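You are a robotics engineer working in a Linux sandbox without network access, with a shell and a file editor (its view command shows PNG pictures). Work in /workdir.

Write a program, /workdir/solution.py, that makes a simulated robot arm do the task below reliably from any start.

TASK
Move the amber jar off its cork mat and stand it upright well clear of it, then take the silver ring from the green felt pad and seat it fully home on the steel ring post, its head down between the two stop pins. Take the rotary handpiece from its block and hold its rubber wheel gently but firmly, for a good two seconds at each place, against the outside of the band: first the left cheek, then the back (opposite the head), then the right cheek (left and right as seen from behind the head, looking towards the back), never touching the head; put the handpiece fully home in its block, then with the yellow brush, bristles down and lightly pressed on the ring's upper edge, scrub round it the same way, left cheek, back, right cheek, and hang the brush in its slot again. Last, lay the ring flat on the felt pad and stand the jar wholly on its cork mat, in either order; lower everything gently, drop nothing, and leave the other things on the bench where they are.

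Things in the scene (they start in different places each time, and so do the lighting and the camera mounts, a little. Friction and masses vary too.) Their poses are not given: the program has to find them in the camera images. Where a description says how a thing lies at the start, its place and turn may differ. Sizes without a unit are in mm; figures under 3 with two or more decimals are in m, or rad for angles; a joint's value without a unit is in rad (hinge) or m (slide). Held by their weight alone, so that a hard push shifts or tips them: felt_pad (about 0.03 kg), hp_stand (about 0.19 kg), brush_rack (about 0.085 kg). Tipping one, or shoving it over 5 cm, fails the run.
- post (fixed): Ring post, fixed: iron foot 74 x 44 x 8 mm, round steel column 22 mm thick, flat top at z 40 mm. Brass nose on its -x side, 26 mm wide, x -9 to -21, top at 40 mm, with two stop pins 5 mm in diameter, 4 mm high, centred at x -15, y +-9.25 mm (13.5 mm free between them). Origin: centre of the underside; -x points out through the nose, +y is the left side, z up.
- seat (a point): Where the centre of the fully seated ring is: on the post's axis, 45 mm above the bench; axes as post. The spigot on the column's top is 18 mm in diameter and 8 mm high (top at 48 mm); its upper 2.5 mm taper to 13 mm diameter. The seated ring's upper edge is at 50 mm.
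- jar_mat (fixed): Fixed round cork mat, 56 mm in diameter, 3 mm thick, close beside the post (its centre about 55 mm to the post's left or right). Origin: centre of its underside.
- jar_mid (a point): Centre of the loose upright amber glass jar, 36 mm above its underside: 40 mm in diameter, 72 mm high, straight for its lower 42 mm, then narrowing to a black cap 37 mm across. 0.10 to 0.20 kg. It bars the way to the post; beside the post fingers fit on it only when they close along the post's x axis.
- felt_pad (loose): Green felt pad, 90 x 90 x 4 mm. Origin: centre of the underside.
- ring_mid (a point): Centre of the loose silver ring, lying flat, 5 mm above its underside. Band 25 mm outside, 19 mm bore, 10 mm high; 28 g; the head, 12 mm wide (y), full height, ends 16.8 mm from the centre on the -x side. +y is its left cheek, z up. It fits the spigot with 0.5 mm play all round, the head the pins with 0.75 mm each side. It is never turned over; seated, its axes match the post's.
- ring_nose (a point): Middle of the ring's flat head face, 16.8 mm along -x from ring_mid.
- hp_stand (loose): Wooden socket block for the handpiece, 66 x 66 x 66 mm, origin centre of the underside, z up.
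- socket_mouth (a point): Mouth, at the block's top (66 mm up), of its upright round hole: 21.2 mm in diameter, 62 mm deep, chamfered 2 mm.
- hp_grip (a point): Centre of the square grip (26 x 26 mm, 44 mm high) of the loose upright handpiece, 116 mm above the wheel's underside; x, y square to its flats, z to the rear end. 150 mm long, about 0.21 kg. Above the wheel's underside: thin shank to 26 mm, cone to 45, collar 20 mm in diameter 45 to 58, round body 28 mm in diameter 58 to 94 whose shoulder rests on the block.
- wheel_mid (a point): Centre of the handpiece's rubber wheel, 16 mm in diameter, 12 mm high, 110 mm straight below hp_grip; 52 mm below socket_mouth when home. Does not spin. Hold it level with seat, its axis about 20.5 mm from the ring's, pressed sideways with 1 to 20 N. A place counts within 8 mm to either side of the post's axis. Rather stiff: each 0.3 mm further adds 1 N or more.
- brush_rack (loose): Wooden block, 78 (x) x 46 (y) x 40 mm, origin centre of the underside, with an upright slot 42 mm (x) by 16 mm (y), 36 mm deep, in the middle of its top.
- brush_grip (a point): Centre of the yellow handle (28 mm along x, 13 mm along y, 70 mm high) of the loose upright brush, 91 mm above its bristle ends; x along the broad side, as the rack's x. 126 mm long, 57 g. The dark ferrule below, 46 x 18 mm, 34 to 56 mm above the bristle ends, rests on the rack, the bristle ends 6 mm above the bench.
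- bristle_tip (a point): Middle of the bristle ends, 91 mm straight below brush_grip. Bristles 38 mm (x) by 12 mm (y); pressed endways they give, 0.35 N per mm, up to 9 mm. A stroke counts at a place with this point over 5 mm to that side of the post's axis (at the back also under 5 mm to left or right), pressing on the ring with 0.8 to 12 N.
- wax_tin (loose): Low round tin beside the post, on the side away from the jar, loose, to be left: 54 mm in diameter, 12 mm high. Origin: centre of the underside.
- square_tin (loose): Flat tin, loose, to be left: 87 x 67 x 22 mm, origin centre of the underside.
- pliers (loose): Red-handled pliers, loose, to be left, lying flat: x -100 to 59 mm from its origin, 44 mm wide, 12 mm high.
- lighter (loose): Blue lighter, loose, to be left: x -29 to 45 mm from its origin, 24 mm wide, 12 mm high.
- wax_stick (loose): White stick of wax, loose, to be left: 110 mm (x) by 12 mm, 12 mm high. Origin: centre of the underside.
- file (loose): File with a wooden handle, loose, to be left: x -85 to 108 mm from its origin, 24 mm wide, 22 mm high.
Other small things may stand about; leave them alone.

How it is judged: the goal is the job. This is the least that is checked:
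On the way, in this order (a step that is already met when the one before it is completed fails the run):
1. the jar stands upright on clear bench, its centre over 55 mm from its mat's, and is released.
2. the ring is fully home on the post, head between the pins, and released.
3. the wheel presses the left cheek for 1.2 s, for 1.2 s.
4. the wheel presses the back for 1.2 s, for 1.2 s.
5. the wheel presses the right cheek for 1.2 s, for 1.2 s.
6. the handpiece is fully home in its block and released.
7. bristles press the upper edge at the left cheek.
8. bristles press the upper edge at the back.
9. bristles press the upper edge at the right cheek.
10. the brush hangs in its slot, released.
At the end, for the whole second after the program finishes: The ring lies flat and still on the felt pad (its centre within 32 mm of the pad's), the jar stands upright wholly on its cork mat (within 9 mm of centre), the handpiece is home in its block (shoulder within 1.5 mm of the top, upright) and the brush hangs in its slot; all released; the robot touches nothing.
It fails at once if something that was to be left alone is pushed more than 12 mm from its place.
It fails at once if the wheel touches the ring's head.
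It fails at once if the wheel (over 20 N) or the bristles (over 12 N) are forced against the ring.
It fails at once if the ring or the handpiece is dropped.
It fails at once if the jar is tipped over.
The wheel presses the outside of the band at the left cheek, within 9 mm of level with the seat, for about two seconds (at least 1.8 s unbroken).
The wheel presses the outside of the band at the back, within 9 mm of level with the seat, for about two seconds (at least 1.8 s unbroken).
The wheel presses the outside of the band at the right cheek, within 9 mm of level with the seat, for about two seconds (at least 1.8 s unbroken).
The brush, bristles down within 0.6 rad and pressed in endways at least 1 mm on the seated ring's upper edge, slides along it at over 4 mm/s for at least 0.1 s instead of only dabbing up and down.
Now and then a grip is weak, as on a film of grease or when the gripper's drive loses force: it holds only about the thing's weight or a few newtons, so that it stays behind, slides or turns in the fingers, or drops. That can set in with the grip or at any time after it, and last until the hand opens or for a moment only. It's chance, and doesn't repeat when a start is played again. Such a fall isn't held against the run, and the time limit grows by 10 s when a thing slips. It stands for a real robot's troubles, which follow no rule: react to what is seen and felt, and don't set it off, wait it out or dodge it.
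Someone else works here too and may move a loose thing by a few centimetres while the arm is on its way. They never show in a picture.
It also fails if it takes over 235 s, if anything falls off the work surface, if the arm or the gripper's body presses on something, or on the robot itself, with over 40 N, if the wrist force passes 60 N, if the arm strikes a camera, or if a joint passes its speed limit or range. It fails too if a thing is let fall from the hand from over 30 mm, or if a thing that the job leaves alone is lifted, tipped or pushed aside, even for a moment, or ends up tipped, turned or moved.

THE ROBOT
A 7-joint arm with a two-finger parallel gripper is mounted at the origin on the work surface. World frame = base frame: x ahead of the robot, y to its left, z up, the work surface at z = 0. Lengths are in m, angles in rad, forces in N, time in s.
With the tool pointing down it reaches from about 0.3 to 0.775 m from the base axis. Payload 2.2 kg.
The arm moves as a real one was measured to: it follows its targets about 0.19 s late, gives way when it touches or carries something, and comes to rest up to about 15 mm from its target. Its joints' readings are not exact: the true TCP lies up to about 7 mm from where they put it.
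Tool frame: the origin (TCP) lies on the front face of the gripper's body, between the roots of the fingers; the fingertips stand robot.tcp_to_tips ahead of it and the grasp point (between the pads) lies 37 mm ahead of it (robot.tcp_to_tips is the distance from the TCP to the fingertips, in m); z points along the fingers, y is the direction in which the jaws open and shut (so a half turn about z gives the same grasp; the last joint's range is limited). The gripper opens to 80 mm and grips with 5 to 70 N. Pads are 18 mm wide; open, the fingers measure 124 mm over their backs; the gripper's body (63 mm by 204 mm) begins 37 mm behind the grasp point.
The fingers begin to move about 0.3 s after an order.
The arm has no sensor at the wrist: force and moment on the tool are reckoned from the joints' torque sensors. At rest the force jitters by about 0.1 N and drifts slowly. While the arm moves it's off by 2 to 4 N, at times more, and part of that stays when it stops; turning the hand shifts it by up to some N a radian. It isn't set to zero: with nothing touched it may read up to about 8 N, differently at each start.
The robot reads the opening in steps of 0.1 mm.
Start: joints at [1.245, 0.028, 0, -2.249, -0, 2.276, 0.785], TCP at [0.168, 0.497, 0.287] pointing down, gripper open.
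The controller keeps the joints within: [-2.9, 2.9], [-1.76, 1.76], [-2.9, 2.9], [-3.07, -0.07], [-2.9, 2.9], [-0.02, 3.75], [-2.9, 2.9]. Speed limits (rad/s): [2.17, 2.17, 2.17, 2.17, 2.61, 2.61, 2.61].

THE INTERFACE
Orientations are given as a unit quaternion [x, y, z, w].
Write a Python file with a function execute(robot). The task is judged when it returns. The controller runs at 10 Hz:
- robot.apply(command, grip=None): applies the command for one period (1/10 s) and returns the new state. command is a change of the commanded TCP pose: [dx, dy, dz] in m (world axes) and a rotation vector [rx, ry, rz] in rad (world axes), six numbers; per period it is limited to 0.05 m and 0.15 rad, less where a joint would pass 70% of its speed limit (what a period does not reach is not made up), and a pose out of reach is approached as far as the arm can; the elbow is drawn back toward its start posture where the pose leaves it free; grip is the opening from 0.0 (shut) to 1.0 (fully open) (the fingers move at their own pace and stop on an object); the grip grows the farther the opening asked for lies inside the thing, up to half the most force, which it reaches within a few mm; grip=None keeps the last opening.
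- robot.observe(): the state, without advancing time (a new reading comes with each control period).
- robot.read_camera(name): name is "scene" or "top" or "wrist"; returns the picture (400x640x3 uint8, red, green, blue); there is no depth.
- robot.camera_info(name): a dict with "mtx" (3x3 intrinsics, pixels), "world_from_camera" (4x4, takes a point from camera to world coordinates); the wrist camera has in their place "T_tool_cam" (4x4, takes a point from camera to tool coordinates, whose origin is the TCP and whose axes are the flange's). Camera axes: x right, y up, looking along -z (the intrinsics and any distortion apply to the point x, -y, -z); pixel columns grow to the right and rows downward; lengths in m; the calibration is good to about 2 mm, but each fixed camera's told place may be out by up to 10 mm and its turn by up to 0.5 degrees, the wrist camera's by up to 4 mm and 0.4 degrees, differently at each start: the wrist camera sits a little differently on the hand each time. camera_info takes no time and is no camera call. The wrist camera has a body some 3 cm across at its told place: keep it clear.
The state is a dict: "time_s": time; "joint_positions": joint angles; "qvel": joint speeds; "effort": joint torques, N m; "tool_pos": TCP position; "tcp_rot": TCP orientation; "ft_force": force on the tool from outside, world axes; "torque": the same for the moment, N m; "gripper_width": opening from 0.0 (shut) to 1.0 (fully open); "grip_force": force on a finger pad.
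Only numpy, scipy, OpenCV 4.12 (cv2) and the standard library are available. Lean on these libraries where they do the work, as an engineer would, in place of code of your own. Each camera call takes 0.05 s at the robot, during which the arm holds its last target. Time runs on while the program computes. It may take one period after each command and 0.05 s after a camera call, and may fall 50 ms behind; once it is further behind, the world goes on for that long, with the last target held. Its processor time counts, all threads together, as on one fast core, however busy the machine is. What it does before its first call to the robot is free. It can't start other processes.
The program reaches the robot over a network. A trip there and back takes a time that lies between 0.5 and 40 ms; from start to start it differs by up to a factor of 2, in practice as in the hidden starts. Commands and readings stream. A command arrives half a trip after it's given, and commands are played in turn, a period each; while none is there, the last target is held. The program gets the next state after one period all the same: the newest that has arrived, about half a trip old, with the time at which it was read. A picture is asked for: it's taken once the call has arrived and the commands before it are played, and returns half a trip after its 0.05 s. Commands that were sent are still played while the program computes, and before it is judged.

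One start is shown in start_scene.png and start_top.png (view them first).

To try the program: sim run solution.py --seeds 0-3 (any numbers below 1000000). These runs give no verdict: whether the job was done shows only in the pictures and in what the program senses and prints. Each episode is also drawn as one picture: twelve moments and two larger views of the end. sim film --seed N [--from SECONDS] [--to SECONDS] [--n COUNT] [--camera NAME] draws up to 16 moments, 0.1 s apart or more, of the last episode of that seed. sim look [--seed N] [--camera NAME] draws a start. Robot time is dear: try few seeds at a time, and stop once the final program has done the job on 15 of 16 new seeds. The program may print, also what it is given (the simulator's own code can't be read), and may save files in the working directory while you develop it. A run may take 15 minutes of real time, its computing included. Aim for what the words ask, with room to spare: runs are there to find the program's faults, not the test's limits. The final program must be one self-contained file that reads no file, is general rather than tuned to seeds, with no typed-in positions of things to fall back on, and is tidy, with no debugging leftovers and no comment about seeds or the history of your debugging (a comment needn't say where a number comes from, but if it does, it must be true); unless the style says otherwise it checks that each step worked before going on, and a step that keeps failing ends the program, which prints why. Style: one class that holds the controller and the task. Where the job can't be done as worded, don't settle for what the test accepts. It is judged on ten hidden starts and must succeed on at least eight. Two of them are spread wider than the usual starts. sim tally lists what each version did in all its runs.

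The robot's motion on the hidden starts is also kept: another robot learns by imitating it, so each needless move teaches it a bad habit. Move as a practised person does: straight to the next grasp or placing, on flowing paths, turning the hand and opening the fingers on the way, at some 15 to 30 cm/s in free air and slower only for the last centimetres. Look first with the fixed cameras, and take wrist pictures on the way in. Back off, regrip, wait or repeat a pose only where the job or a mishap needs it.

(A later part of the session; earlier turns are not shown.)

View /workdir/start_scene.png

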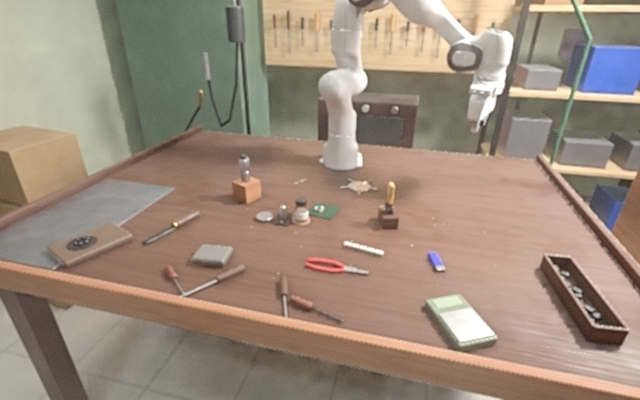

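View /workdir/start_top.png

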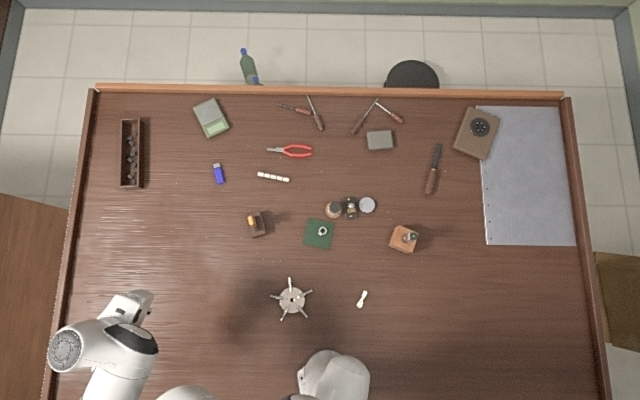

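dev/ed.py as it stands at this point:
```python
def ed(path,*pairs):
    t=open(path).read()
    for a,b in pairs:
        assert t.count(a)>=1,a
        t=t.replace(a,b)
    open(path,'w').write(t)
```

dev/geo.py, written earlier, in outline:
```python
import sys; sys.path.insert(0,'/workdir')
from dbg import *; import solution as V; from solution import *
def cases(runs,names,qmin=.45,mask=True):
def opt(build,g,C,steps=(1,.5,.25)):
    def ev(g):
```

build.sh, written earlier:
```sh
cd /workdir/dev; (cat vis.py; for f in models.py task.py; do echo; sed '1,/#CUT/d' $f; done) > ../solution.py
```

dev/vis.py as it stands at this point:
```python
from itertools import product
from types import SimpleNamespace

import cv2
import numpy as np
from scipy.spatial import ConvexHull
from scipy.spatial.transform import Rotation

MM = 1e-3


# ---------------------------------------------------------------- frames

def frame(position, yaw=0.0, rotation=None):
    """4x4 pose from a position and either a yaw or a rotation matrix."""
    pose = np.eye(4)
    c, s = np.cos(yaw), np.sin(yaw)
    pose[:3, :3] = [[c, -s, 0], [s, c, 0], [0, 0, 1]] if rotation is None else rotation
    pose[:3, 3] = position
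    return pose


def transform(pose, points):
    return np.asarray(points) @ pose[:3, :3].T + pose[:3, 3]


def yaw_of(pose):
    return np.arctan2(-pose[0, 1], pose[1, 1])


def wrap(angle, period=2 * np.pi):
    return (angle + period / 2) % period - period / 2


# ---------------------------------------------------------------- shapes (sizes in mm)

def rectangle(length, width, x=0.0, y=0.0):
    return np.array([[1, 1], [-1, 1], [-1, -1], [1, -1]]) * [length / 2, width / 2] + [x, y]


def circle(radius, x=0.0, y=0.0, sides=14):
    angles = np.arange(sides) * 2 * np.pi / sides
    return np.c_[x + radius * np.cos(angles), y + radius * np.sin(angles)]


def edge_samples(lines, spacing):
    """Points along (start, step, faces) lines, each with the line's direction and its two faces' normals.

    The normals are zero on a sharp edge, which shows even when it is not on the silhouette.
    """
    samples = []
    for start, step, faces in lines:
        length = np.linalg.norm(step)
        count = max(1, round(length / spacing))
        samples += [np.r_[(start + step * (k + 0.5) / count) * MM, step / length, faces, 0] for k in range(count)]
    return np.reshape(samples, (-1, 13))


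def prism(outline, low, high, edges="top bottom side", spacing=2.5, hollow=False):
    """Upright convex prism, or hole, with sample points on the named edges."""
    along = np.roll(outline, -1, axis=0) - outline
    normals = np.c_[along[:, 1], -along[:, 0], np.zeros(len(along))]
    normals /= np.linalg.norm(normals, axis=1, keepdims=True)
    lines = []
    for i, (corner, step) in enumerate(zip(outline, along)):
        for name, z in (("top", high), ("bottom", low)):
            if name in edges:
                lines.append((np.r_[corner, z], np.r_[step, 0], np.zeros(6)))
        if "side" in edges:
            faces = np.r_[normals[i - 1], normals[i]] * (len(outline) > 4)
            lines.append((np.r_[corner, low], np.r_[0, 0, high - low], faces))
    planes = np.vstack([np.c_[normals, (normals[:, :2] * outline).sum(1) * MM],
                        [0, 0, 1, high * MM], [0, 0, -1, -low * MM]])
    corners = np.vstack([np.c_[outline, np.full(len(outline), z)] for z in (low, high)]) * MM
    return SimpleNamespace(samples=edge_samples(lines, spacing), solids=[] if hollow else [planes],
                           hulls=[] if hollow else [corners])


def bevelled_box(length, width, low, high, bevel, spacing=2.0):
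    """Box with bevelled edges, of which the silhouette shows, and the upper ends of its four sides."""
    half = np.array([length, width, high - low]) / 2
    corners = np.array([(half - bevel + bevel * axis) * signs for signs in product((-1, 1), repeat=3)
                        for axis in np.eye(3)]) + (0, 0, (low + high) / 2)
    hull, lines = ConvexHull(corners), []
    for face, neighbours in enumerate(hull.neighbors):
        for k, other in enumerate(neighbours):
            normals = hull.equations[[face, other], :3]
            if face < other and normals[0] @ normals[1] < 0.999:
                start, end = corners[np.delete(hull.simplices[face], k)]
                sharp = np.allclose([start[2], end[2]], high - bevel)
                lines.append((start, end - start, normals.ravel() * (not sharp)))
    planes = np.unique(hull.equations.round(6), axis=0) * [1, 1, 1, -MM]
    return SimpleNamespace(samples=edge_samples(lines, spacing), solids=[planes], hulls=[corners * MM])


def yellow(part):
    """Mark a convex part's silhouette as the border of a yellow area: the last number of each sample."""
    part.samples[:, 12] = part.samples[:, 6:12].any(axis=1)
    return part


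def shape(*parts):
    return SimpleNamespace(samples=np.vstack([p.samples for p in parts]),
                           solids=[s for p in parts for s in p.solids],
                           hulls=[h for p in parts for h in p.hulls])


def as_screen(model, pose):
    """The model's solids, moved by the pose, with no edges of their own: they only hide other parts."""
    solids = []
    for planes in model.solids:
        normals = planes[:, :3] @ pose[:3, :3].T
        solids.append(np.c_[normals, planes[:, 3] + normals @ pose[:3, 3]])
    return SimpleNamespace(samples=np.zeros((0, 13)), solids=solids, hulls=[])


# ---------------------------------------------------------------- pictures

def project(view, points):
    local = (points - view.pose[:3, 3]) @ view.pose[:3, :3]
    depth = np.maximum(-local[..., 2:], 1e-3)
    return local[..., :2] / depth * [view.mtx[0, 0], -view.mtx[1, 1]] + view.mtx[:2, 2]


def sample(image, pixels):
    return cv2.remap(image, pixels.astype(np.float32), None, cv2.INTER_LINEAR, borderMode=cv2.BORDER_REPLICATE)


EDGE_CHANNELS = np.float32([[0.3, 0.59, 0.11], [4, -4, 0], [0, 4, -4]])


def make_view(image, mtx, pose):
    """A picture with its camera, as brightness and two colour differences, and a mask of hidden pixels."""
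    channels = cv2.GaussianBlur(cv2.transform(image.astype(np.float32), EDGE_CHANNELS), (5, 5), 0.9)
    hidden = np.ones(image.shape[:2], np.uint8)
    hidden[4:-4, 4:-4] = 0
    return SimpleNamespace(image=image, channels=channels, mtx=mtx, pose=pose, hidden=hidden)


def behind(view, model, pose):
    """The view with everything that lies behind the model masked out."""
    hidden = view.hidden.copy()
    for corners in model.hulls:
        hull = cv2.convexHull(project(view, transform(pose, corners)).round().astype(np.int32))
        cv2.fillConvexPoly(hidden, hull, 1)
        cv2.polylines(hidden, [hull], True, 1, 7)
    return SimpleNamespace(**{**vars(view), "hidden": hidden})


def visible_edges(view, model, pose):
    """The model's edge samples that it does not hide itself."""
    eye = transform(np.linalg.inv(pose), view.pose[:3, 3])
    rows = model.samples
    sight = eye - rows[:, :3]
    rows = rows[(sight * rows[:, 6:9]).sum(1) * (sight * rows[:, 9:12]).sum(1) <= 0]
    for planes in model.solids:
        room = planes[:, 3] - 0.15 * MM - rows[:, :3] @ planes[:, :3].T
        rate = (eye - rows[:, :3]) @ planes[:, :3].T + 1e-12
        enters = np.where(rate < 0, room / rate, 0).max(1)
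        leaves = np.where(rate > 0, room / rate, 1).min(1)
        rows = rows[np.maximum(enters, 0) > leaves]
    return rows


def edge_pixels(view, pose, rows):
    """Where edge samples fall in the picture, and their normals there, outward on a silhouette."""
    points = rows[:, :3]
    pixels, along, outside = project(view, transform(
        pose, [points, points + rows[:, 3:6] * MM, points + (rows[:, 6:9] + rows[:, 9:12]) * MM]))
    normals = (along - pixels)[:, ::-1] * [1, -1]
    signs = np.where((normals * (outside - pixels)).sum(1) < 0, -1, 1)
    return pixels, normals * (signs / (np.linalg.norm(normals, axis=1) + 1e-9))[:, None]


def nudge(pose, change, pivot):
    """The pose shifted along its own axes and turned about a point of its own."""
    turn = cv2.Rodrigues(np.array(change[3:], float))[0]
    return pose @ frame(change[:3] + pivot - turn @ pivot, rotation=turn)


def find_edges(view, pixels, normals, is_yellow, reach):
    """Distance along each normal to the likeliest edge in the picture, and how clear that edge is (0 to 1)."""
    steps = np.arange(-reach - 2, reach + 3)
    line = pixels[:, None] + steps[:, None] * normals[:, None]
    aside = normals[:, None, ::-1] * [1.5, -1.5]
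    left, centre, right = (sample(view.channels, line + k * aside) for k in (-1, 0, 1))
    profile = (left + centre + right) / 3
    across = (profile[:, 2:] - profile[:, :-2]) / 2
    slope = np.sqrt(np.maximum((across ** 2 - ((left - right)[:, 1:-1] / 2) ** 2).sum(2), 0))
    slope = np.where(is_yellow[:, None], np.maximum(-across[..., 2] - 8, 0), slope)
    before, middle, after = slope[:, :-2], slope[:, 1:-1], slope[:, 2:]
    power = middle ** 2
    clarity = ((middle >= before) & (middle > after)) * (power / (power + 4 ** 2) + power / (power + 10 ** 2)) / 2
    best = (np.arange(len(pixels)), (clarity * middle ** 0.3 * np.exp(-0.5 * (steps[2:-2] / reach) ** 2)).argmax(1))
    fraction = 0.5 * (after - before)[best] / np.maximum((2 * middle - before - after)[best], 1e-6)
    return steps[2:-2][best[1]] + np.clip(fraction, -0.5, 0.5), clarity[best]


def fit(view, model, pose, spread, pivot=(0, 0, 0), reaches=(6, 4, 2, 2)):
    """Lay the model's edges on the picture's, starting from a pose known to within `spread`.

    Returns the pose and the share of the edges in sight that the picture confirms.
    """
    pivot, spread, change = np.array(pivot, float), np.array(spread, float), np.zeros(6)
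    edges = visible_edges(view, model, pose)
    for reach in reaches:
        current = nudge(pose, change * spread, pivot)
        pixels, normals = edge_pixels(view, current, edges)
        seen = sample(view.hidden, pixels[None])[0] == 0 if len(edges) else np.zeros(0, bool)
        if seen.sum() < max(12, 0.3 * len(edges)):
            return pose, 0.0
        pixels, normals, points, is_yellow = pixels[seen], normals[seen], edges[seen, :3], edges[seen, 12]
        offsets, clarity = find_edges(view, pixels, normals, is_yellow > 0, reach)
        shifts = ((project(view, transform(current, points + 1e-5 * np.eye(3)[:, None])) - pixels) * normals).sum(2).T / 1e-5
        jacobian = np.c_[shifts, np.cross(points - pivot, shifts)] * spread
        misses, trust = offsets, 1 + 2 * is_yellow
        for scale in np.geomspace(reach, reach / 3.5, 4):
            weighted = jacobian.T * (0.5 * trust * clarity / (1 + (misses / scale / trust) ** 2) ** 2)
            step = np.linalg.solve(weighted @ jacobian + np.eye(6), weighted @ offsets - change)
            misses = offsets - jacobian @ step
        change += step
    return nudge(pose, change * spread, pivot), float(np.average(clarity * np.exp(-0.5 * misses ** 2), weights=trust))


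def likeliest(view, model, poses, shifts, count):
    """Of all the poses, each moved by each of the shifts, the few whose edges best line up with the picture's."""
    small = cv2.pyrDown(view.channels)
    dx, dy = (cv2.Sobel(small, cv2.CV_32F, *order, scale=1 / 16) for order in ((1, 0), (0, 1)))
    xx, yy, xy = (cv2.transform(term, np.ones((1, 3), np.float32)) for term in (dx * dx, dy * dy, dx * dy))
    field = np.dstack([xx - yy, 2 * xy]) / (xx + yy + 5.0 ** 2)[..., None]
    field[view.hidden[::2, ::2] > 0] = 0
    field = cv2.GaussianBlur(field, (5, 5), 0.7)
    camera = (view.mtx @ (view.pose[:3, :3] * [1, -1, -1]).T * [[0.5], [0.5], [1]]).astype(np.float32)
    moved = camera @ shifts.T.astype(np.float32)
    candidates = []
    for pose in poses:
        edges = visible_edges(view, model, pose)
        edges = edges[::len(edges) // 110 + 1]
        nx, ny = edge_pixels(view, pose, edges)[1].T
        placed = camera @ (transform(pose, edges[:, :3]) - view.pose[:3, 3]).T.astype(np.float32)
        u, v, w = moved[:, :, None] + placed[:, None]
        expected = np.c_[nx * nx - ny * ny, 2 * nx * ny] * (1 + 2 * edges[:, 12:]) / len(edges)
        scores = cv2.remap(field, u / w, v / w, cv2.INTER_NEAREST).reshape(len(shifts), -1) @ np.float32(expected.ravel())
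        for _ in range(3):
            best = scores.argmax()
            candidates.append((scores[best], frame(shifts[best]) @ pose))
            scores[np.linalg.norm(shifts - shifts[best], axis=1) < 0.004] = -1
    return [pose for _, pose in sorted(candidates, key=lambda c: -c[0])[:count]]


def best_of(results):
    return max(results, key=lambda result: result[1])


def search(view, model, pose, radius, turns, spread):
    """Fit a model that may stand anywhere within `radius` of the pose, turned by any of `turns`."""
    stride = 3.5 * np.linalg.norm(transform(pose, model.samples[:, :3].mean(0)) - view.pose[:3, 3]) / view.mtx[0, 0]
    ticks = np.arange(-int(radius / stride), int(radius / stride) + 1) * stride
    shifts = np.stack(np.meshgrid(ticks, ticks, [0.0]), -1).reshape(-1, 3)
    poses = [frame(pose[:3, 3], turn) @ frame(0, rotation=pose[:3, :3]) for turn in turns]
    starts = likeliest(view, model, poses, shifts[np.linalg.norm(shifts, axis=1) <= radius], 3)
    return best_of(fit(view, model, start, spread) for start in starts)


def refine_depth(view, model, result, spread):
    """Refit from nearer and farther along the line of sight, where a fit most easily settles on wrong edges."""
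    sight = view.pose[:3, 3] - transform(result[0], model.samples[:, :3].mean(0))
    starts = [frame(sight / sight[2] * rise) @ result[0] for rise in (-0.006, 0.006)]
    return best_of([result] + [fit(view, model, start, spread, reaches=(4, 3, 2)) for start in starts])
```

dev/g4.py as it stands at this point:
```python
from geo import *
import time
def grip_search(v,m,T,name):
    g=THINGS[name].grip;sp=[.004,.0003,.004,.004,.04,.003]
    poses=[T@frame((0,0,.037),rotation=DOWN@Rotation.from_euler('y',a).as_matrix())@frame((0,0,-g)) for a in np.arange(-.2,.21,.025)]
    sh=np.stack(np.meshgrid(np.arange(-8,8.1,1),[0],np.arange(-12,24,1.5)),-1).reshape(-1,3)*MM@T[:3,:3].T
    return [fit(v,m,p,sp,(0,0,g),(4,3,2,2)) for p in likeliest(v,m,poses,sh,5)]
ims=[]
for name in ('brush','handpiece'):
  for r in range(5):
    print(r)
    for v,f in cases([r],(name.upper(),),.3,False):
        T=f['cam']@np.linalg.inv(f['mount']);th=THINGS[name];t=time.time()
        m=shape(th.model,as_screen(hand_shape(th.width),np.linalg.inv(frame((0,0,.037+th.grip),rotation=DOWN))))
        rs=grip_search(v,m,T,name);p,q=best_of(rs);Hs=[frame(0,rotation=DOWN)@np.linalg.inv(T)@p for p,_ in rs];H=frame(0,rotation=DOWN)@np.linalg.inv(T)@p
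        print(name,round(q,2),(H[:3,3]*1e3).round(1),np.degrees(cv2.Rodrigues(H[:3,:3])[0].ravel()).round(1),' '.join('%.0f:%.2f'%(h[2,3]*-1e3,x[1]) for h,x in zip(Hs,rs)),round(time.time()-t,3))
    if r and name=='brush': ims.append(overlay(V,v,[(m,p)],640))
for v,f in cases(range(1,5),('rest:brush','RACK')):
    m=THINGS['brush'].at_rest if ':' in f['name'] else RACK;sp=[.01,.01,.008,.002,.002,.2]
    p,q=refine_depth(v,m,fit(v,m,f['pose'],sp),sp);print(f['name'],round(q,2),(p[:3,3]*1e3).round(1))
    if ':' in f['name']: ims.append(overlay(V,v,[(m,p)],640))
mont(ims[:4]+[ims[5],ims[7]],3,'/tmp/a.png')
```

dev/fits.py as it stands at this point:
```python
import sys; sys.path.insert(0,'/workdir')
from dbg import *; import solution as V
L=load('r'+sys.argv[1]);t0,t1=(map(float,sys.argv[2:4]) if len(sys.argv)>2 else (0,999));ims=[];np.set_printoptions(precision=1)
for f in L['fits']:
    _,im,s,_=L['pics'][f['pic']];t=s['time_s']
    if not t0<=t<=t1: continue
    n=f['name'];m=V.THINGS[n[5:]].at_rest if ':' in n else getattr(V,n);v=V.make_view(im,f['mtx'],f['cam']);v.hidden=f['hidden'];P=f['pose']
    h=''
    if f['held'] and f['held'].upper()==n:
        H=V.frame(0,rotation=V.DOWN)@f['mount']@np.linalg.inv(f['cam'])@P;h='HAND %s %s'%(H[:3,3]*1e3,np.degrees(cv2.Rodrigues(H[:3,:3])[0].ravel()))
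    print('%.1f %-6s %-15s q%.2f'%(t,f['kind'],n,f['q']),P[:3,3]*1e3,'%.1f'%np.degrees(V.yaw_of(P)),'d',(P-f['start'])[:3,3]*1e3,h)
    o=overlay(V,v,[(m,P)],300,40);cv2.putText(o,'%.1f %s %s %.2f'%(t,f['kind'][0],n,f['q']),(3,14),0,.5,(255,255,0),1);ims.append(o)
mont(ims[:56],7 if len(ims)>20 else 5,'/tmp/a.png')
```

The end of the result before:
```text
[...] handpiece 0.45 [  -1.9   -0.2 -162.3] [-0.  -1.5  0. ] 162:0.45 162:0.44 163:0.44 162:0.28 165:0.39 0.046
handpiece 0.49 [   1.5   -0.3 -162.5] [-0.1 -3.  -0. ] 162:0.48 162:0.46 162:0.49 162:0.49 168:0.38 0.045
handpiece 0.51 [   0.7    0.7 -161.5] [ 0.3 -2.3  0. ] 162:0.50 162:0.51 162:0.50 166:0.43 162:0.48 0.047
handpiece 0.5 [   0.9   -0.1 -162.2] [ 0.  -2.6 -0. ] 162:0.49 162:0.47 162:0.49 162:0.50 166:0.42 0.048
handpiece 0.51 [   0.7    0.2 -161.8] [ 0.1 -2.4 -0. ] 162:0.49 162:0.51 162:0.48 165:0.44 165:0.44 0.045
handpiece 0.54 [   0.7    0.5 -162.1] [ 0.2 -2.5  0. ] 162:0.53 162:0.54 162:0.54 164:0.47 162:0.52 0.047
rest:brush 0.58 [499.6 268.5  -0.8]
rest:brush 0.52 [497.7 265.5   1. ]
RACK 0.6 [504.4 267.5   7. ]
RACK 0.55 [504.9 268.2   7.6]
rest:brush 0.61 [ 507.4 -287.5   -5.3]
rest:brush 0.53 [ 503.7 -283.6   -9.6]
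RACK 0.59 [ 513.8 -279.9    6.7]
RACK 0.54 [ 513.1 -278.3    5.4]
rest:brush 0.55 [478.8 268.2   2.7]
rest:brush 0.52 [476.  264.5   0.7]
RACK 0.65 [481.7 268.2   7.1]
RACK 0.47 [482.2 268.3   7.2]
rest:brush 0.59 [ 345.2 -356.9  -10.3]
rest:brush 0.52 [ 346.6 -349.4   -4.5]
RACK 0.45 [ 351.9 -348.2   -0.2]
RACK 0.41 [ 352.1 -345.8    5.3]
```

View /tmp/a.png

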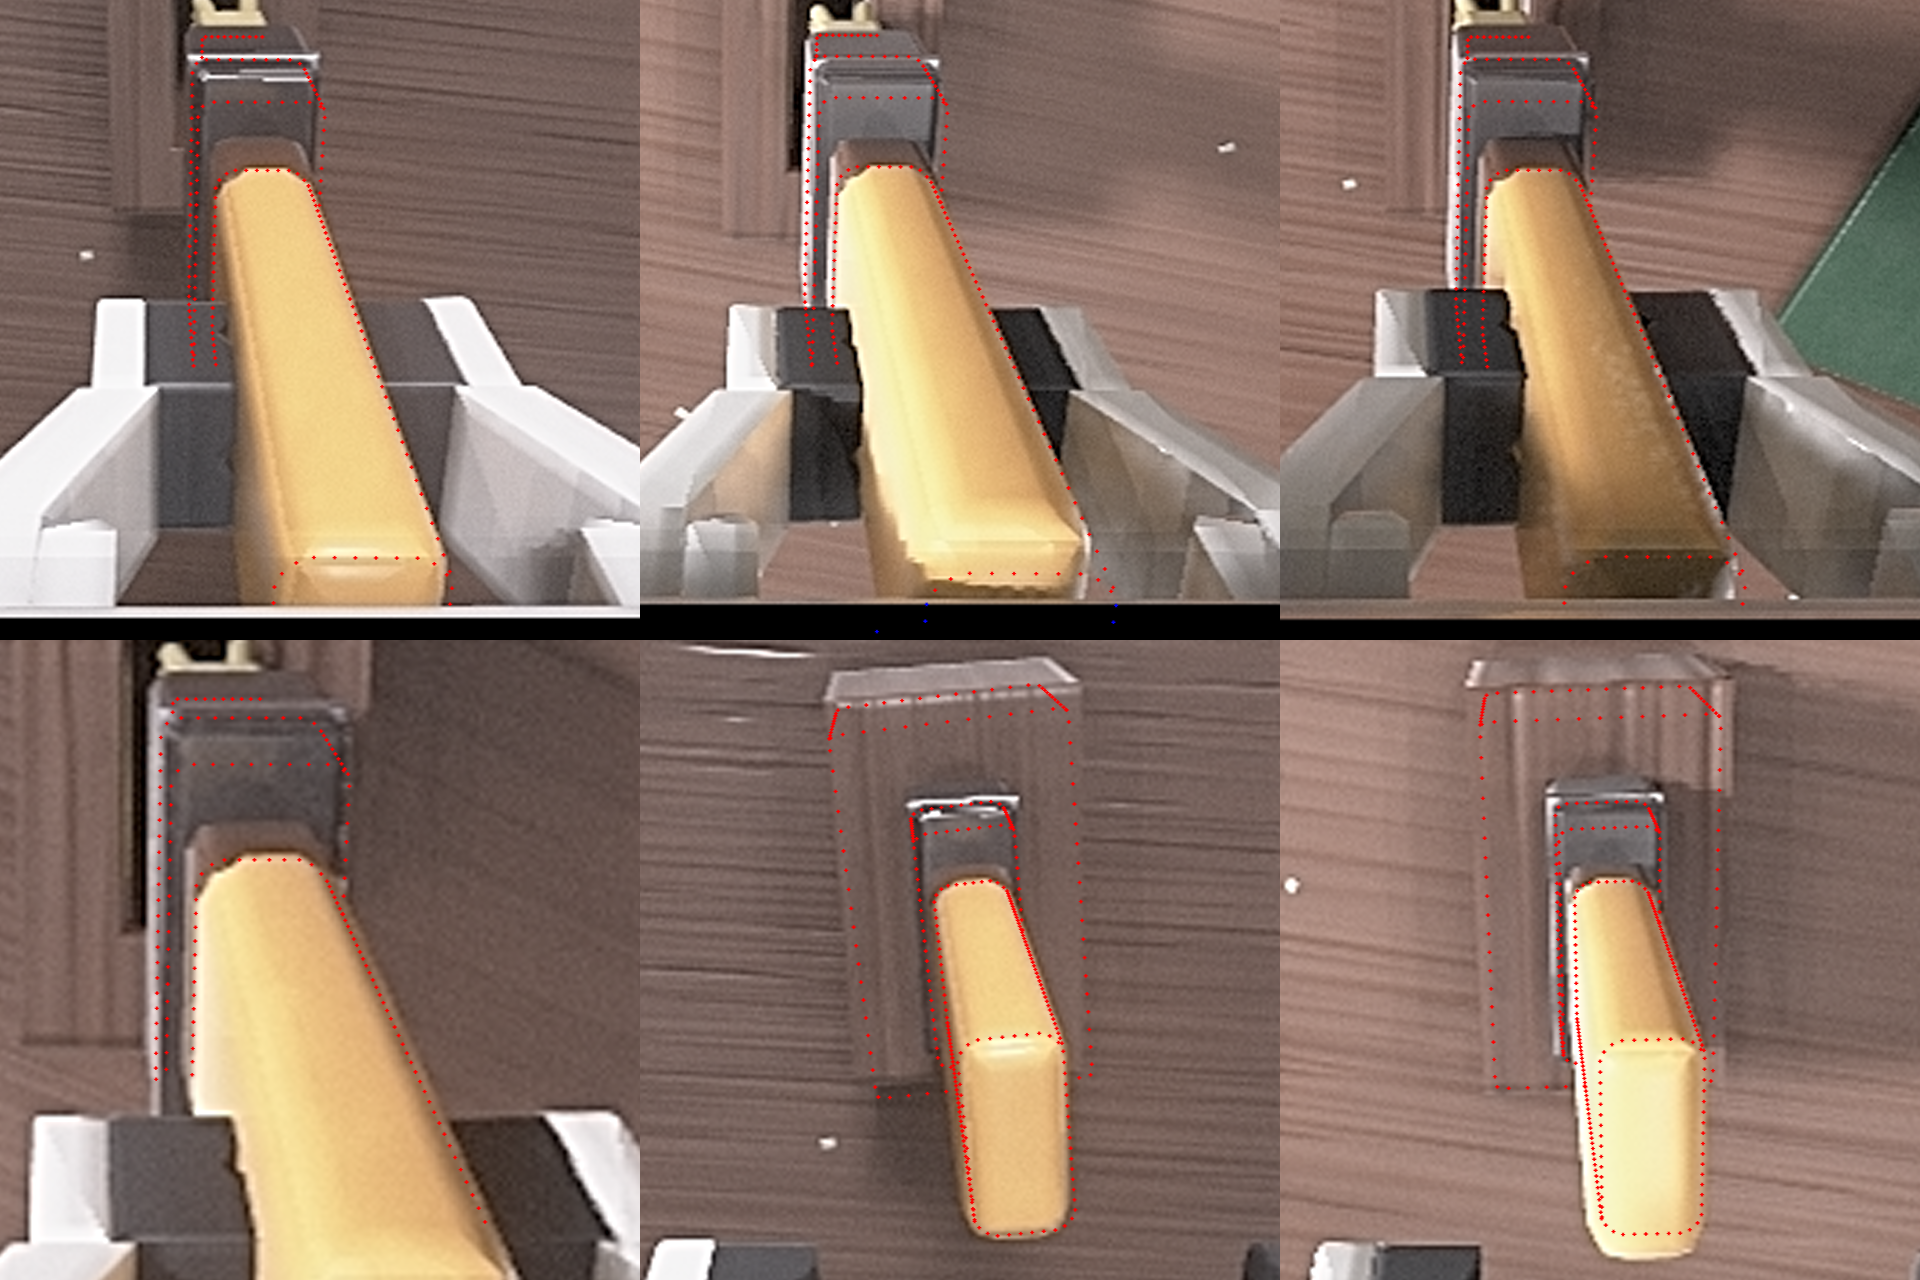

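```bash
cd /workdir/dev; python3 - <<'E'
from ed import ed
t=open('vis.py').read();a=t.index("def as_screen");b=t.index("# ---------------------------------------------------------------- pictures")
t=t[:a]+'''def moved_solids(solids, pose):
    turned = [planes[:, :3] @ pose[:3, :3].T for planes in solids]
    return [np.c_[normals, planes[:, 3] + normals @ pose[:3, 3]] for normals, planes in zip(turned, solids)]


'''+t[b:]
open('vis.py','w').write(t)
ed('vis.py',("hidden=hidden)","hidden=hidden, solids=[])"),("    for planes in model.solids:\n        room","    for planes in model.solids + moved_solids(view.solids, np.linalg.inv(pose)):\n        room"),("that it does not hide itself","that neither it nor the view's solids hide"))
E
sh build.sh
cat > g5.py <<'E'
from geo import *
def models(g):
    B=shape(prism(rectangle(38,12),g[0],34,'bottom',1.2),bevelled_box(46,18,34,56,g[1]),bevelled_box(g[2],g[3],56,g[4]+2,g[5]),yellow(bevelled_box(g[6],g[7],g[4],126,g[8],1.5)))
    return {'BRUSH':B,'rest:brush':shape(B,rack_shape(-6))}
C=cases([2],('BRUSH',),.3,False)[:2]
v,f=C[0];T=f['cam']@np.linalg.inv(f['mount']);P=T@frame((.0059,0,.125),rotation=DOWN@Rotation.from_euler('y',-.017).as_matrix())
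w=make_view(v.image,v.mtx,np.linalg.inv(P)@v.pose)
for row,x in ((325,14),(292,14),(292,13),(210,23),(232,23),(183,23),(715,14)): print(back(w,(360,130+row/2.9-.3),x*MM,0)[2]*1e3)
C=[]
for r,h,p in ((1,(2,0,126),(504.6,268,13)),(2,(5.9,0,125),(513.3,-279,10.5)),(3,(1,0,128),(482,268.2,13)),(4,(0,0,143),(352,-346,10))):
    for v,f in cases([r],('BRUSH',),.3,False):
        T=f['cam']@np.linalg.inv(f['mount']);v.solids=moved_solids(hand_shape(.013).solids,T);f['pose']=T@frame(np.array(h)*MM,rotation=DOWN);C.append((v,f))
    for v,f in cases([r],('rest:brush',)): f['pose'][:3,3]=np.array(p)*MM;C.append((v,f))
def one(M,v,f,P,r=(4,3,2,2)):
    return fit(v,M[f['name']],P,[.004,.0003,.004,.004,.04,.003],(0,0,.09),r) if f['name']=='BRUSH' else fit(v,M[f['name']],P,[.005,.005,.005,.002,.002,.1],(0,0,0),r)
g=np.array([9,1.3,28,13,63,2,28,13,2.5])
def ev(g): M=models(g);return np.mean([one(M,v,f,f['pose'])[1] for v,f in C])
for st in (1,.5,.25,.25,0):
    M=models(g)
    for v,f in C:
        s=f['cam'][:3,3]-transform(f['pose'],(0,0,.06));f['pose'],f['q']=best_of(one(M,v,f,frame(s/s[2]*dz*MM)@f['pose'],(6,4,2,2)) for dz in (-4,0,4))
    b=ev(g)
    for i in range(len(g)*(st>0)):
        for sg in (1,-1):
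            while 1:
                h=g.copy();h[i]+=sg*st
                if h[i]<.2: break
                s=ev(h)
                if s<b+1e-3: break
                b,g=s,h
    print(b,g)
ims=[]
for v,f in C:
    p=f['pose'];H=frame(0,rotation=DOWN)@f['mount']@np.linalg.inv(f['cam'])@p
    print(f['name'],round(f['q'],2),*(((H[:3,3]*1e3).round(1),np.degrees(cv2.Rodrigues(H[:3,:3])[0].ravel()).round(1)) if f['name']=='BRUSH' else [(p[:3,3]*1e3).round(1)]));ims.append(overlay(V,v,[(M[f['name']],p)],640))
mont([ims[i] for i in (0,11,14,25,6,13)],3,'/tmp/a.png')
E
OMP_NUM_THREADS=1 OPENBLAS_NUM_THREADS=1 python3 g5.py
```

View /tmp/a.png

```text
66.66247068071318
56.59111230091411
54.385170564810764
48.329899788270545
57.187765051764664
35.65436257388341
124.82188423801527
0.5963971362093786 [ 9.   0.3 26.  13.  64.   2.  28.  13.   3.5]
0.6061691010756587 [ 9.   0.8 25.5 13.  65.   2.  28.  13.   3.5]
0.6046664946665528 [ 9.   0.8 25.5 13.  65.   2.  28.  13.   3.5]
0.6066738559260162 [ 9.    0.8  25.5  13.   65.25  2.   28.25 13.    3.5 ]
0.610402104981212 [ 9.    0.8  25.5  13.   65.25  2.   28.25 13.    3.5 ]
BRUSH 0.57 [  -4.7   -1.3 -133.1] [-0.7  3.  -0.1]
BRUSH 0.59 [   1.1   -0.4 -131.4] [-0.1 -0.8 -0.1]
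BRUSH 0.61 [  -0.1   -0.8 -129.6] [-0.6  0.7 -0.1]
BRUSH 0.57 [  -0.3   -1.  -133. ] [-0.3 -0.3 -0.1]
BRUSH 0.59 [  -0.3   -0.9 -131.6] [-0.4  0.2 -0.1]
rest:brush 0.57 [500.7 268.9  -7.6]
rest:brush 0.59 [499.8 265.5  -4.4]
BRUSH 0.69 [   4.2   -0.3 -126.1] [-0.2  0.5 -0. ]
BRUSH 0.68 [   3.5   -0.4 -126.1] [-0.3  1.1 -0. ]
BRUSH 0.66 [   3.6   -0.5 -125.9] [-0.4  1.1 -0.1]
BRUSH 0.72 [   4.6   -0.1 -125. ] [-0.2  0.6 -0.1]
BRUSH 0.7 [   3.8   -0.1 -126.2] [-0.1  0.8 -0.1]
rest:brush 0.68 [ 515.2 -279.6   11.8]
rest:brush 0.57 [ 511.2 -281.3    3.4]
BRUSH 0.67 [  -1.4    0.5 -132.5] [ 0.4 -0.6 -0.1]
BRUSH 0.65 [  -1.6    0.5 -132.3] [ 0.4 -0.4 -0.1]
BRUSH 0.64 [  -1.3    0.5 -131.8] [ 0.3 -0.4 -0.1]
BRUSH 0.59 [   2.     0.6 -132.6] [ 0.5 -3.3 -0.1]
BRUSH 0.63 [  -1.5    0.4 -133.2] [ 0.4 -0.8 -0.1]
rest:brush 0.58 [482.2 266.3  12.4]
rest:brush 0.56 [476.9 264.1  -8.9]
BRUSH 0.54 [  -0.6   -0.4 -141.9] [-0.3  1.5 -0. ]
BRUSH 0.5 [  -0.3   -0.3 -142.9] [-0.   0.9 -0.1]
BRUSH 0.51 [  -0.4   -0.5 -143.8] [-0.1  0.9 -0.1]
BRUSH 0.6 [  -5.6   -1.2 -152.3] [ 0.   2.1 -0. ]
BRUSH 0.64 [  -5.6   -1.2 -152.6] [ 0.   2.  -0.1]
rest:brush 0.64 [ 350.5 -351.9   -3.3]
rest:brush 0.53 [ 348.1 -349.1  -11.6]
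```

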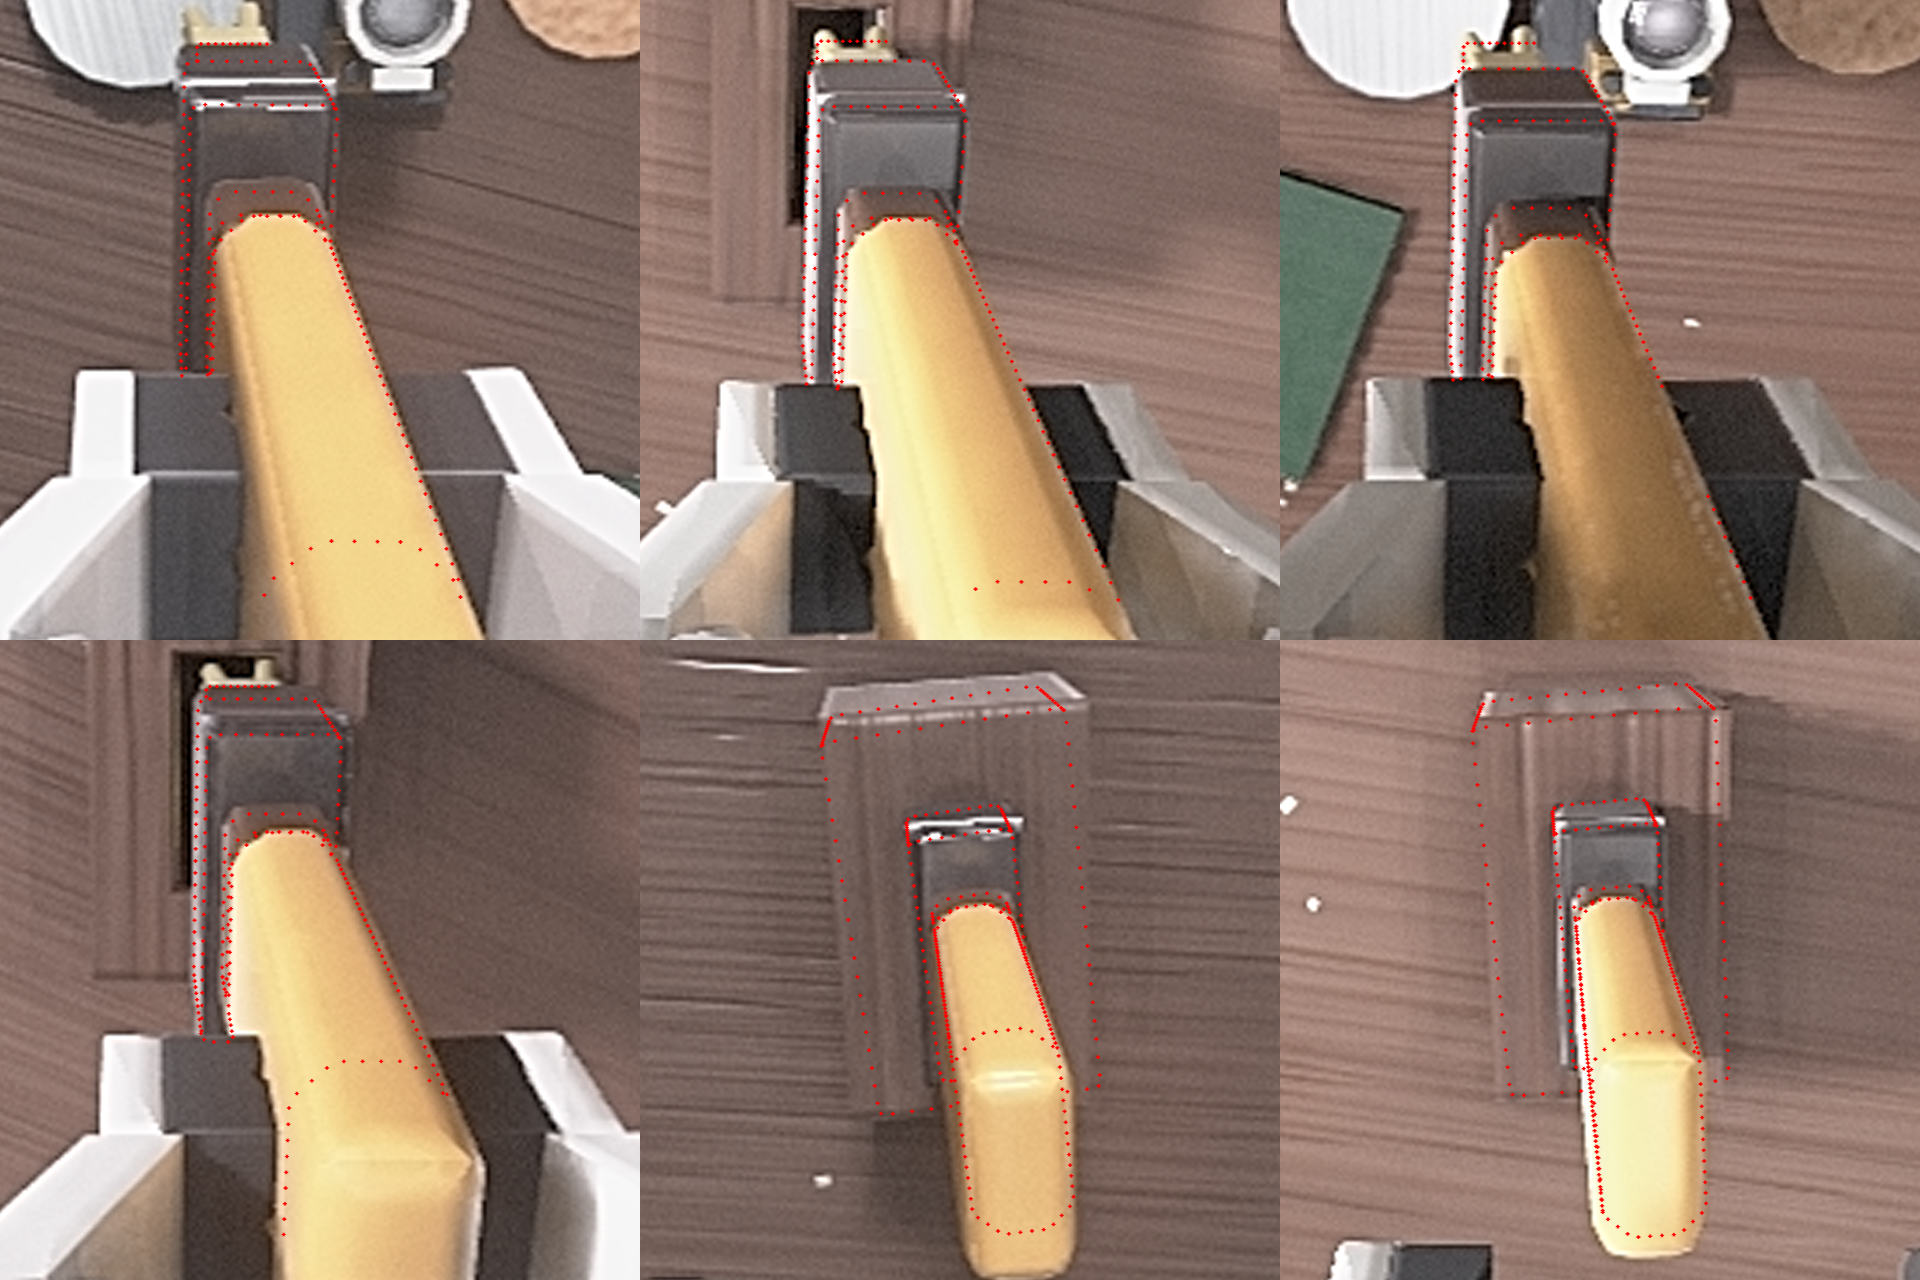

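```bash
cd /workdir/dev; cat > g6.py <<'E'
from geo import *
B=shape(bevelled_box(46,18,34,56,1),yellow(bevelled_box(28,13,64,126,2.2,1.5)));ims=[]
for r,p in ((1,(504.6,268,7)),(2,(513.3,-279,4.5)),(3,(482,268.2,7))):
    v,f=cases([r],('rest:brush',))[1];P=f['pose'];P[:3,3]=np.array(p)*MM;P=frame(P[:3,3],[0,.148,.21,.186][r])
    P,q=fit(behind(v,B,P@frame((0,0,.006))),RACK,P,[.003,.003,.0005,.001,.001,.01]);print(P[:3,3],q)
    ims.append(overlay(V,v,[(shape(B,rack_shape(-6)),P@frame((0,0,.006)))],1000)[:,200:800])
    v.image=np.repeat(np.clip(v.channels[...,2:]*.7,0,255).astype(np.uint8),3,2);ims.append(overlay(V,v,[(shape(B,rack_shape(-6)),P@frame((0,0,.006)))],1000)[:,200:800])
mont(ims[::2]+ims[1::2],3,'/tmp/a.png')
E
python3 g6.py
```

View /tmp/a.png

```text
[0.5054 0.2688 0.007 ] 0.5243133040675203
[ 0.5126 -0.2794  0.0045] 0.41362456123161795
[0.4822 0.2685 0.007 ] 0.36300485823261974
```

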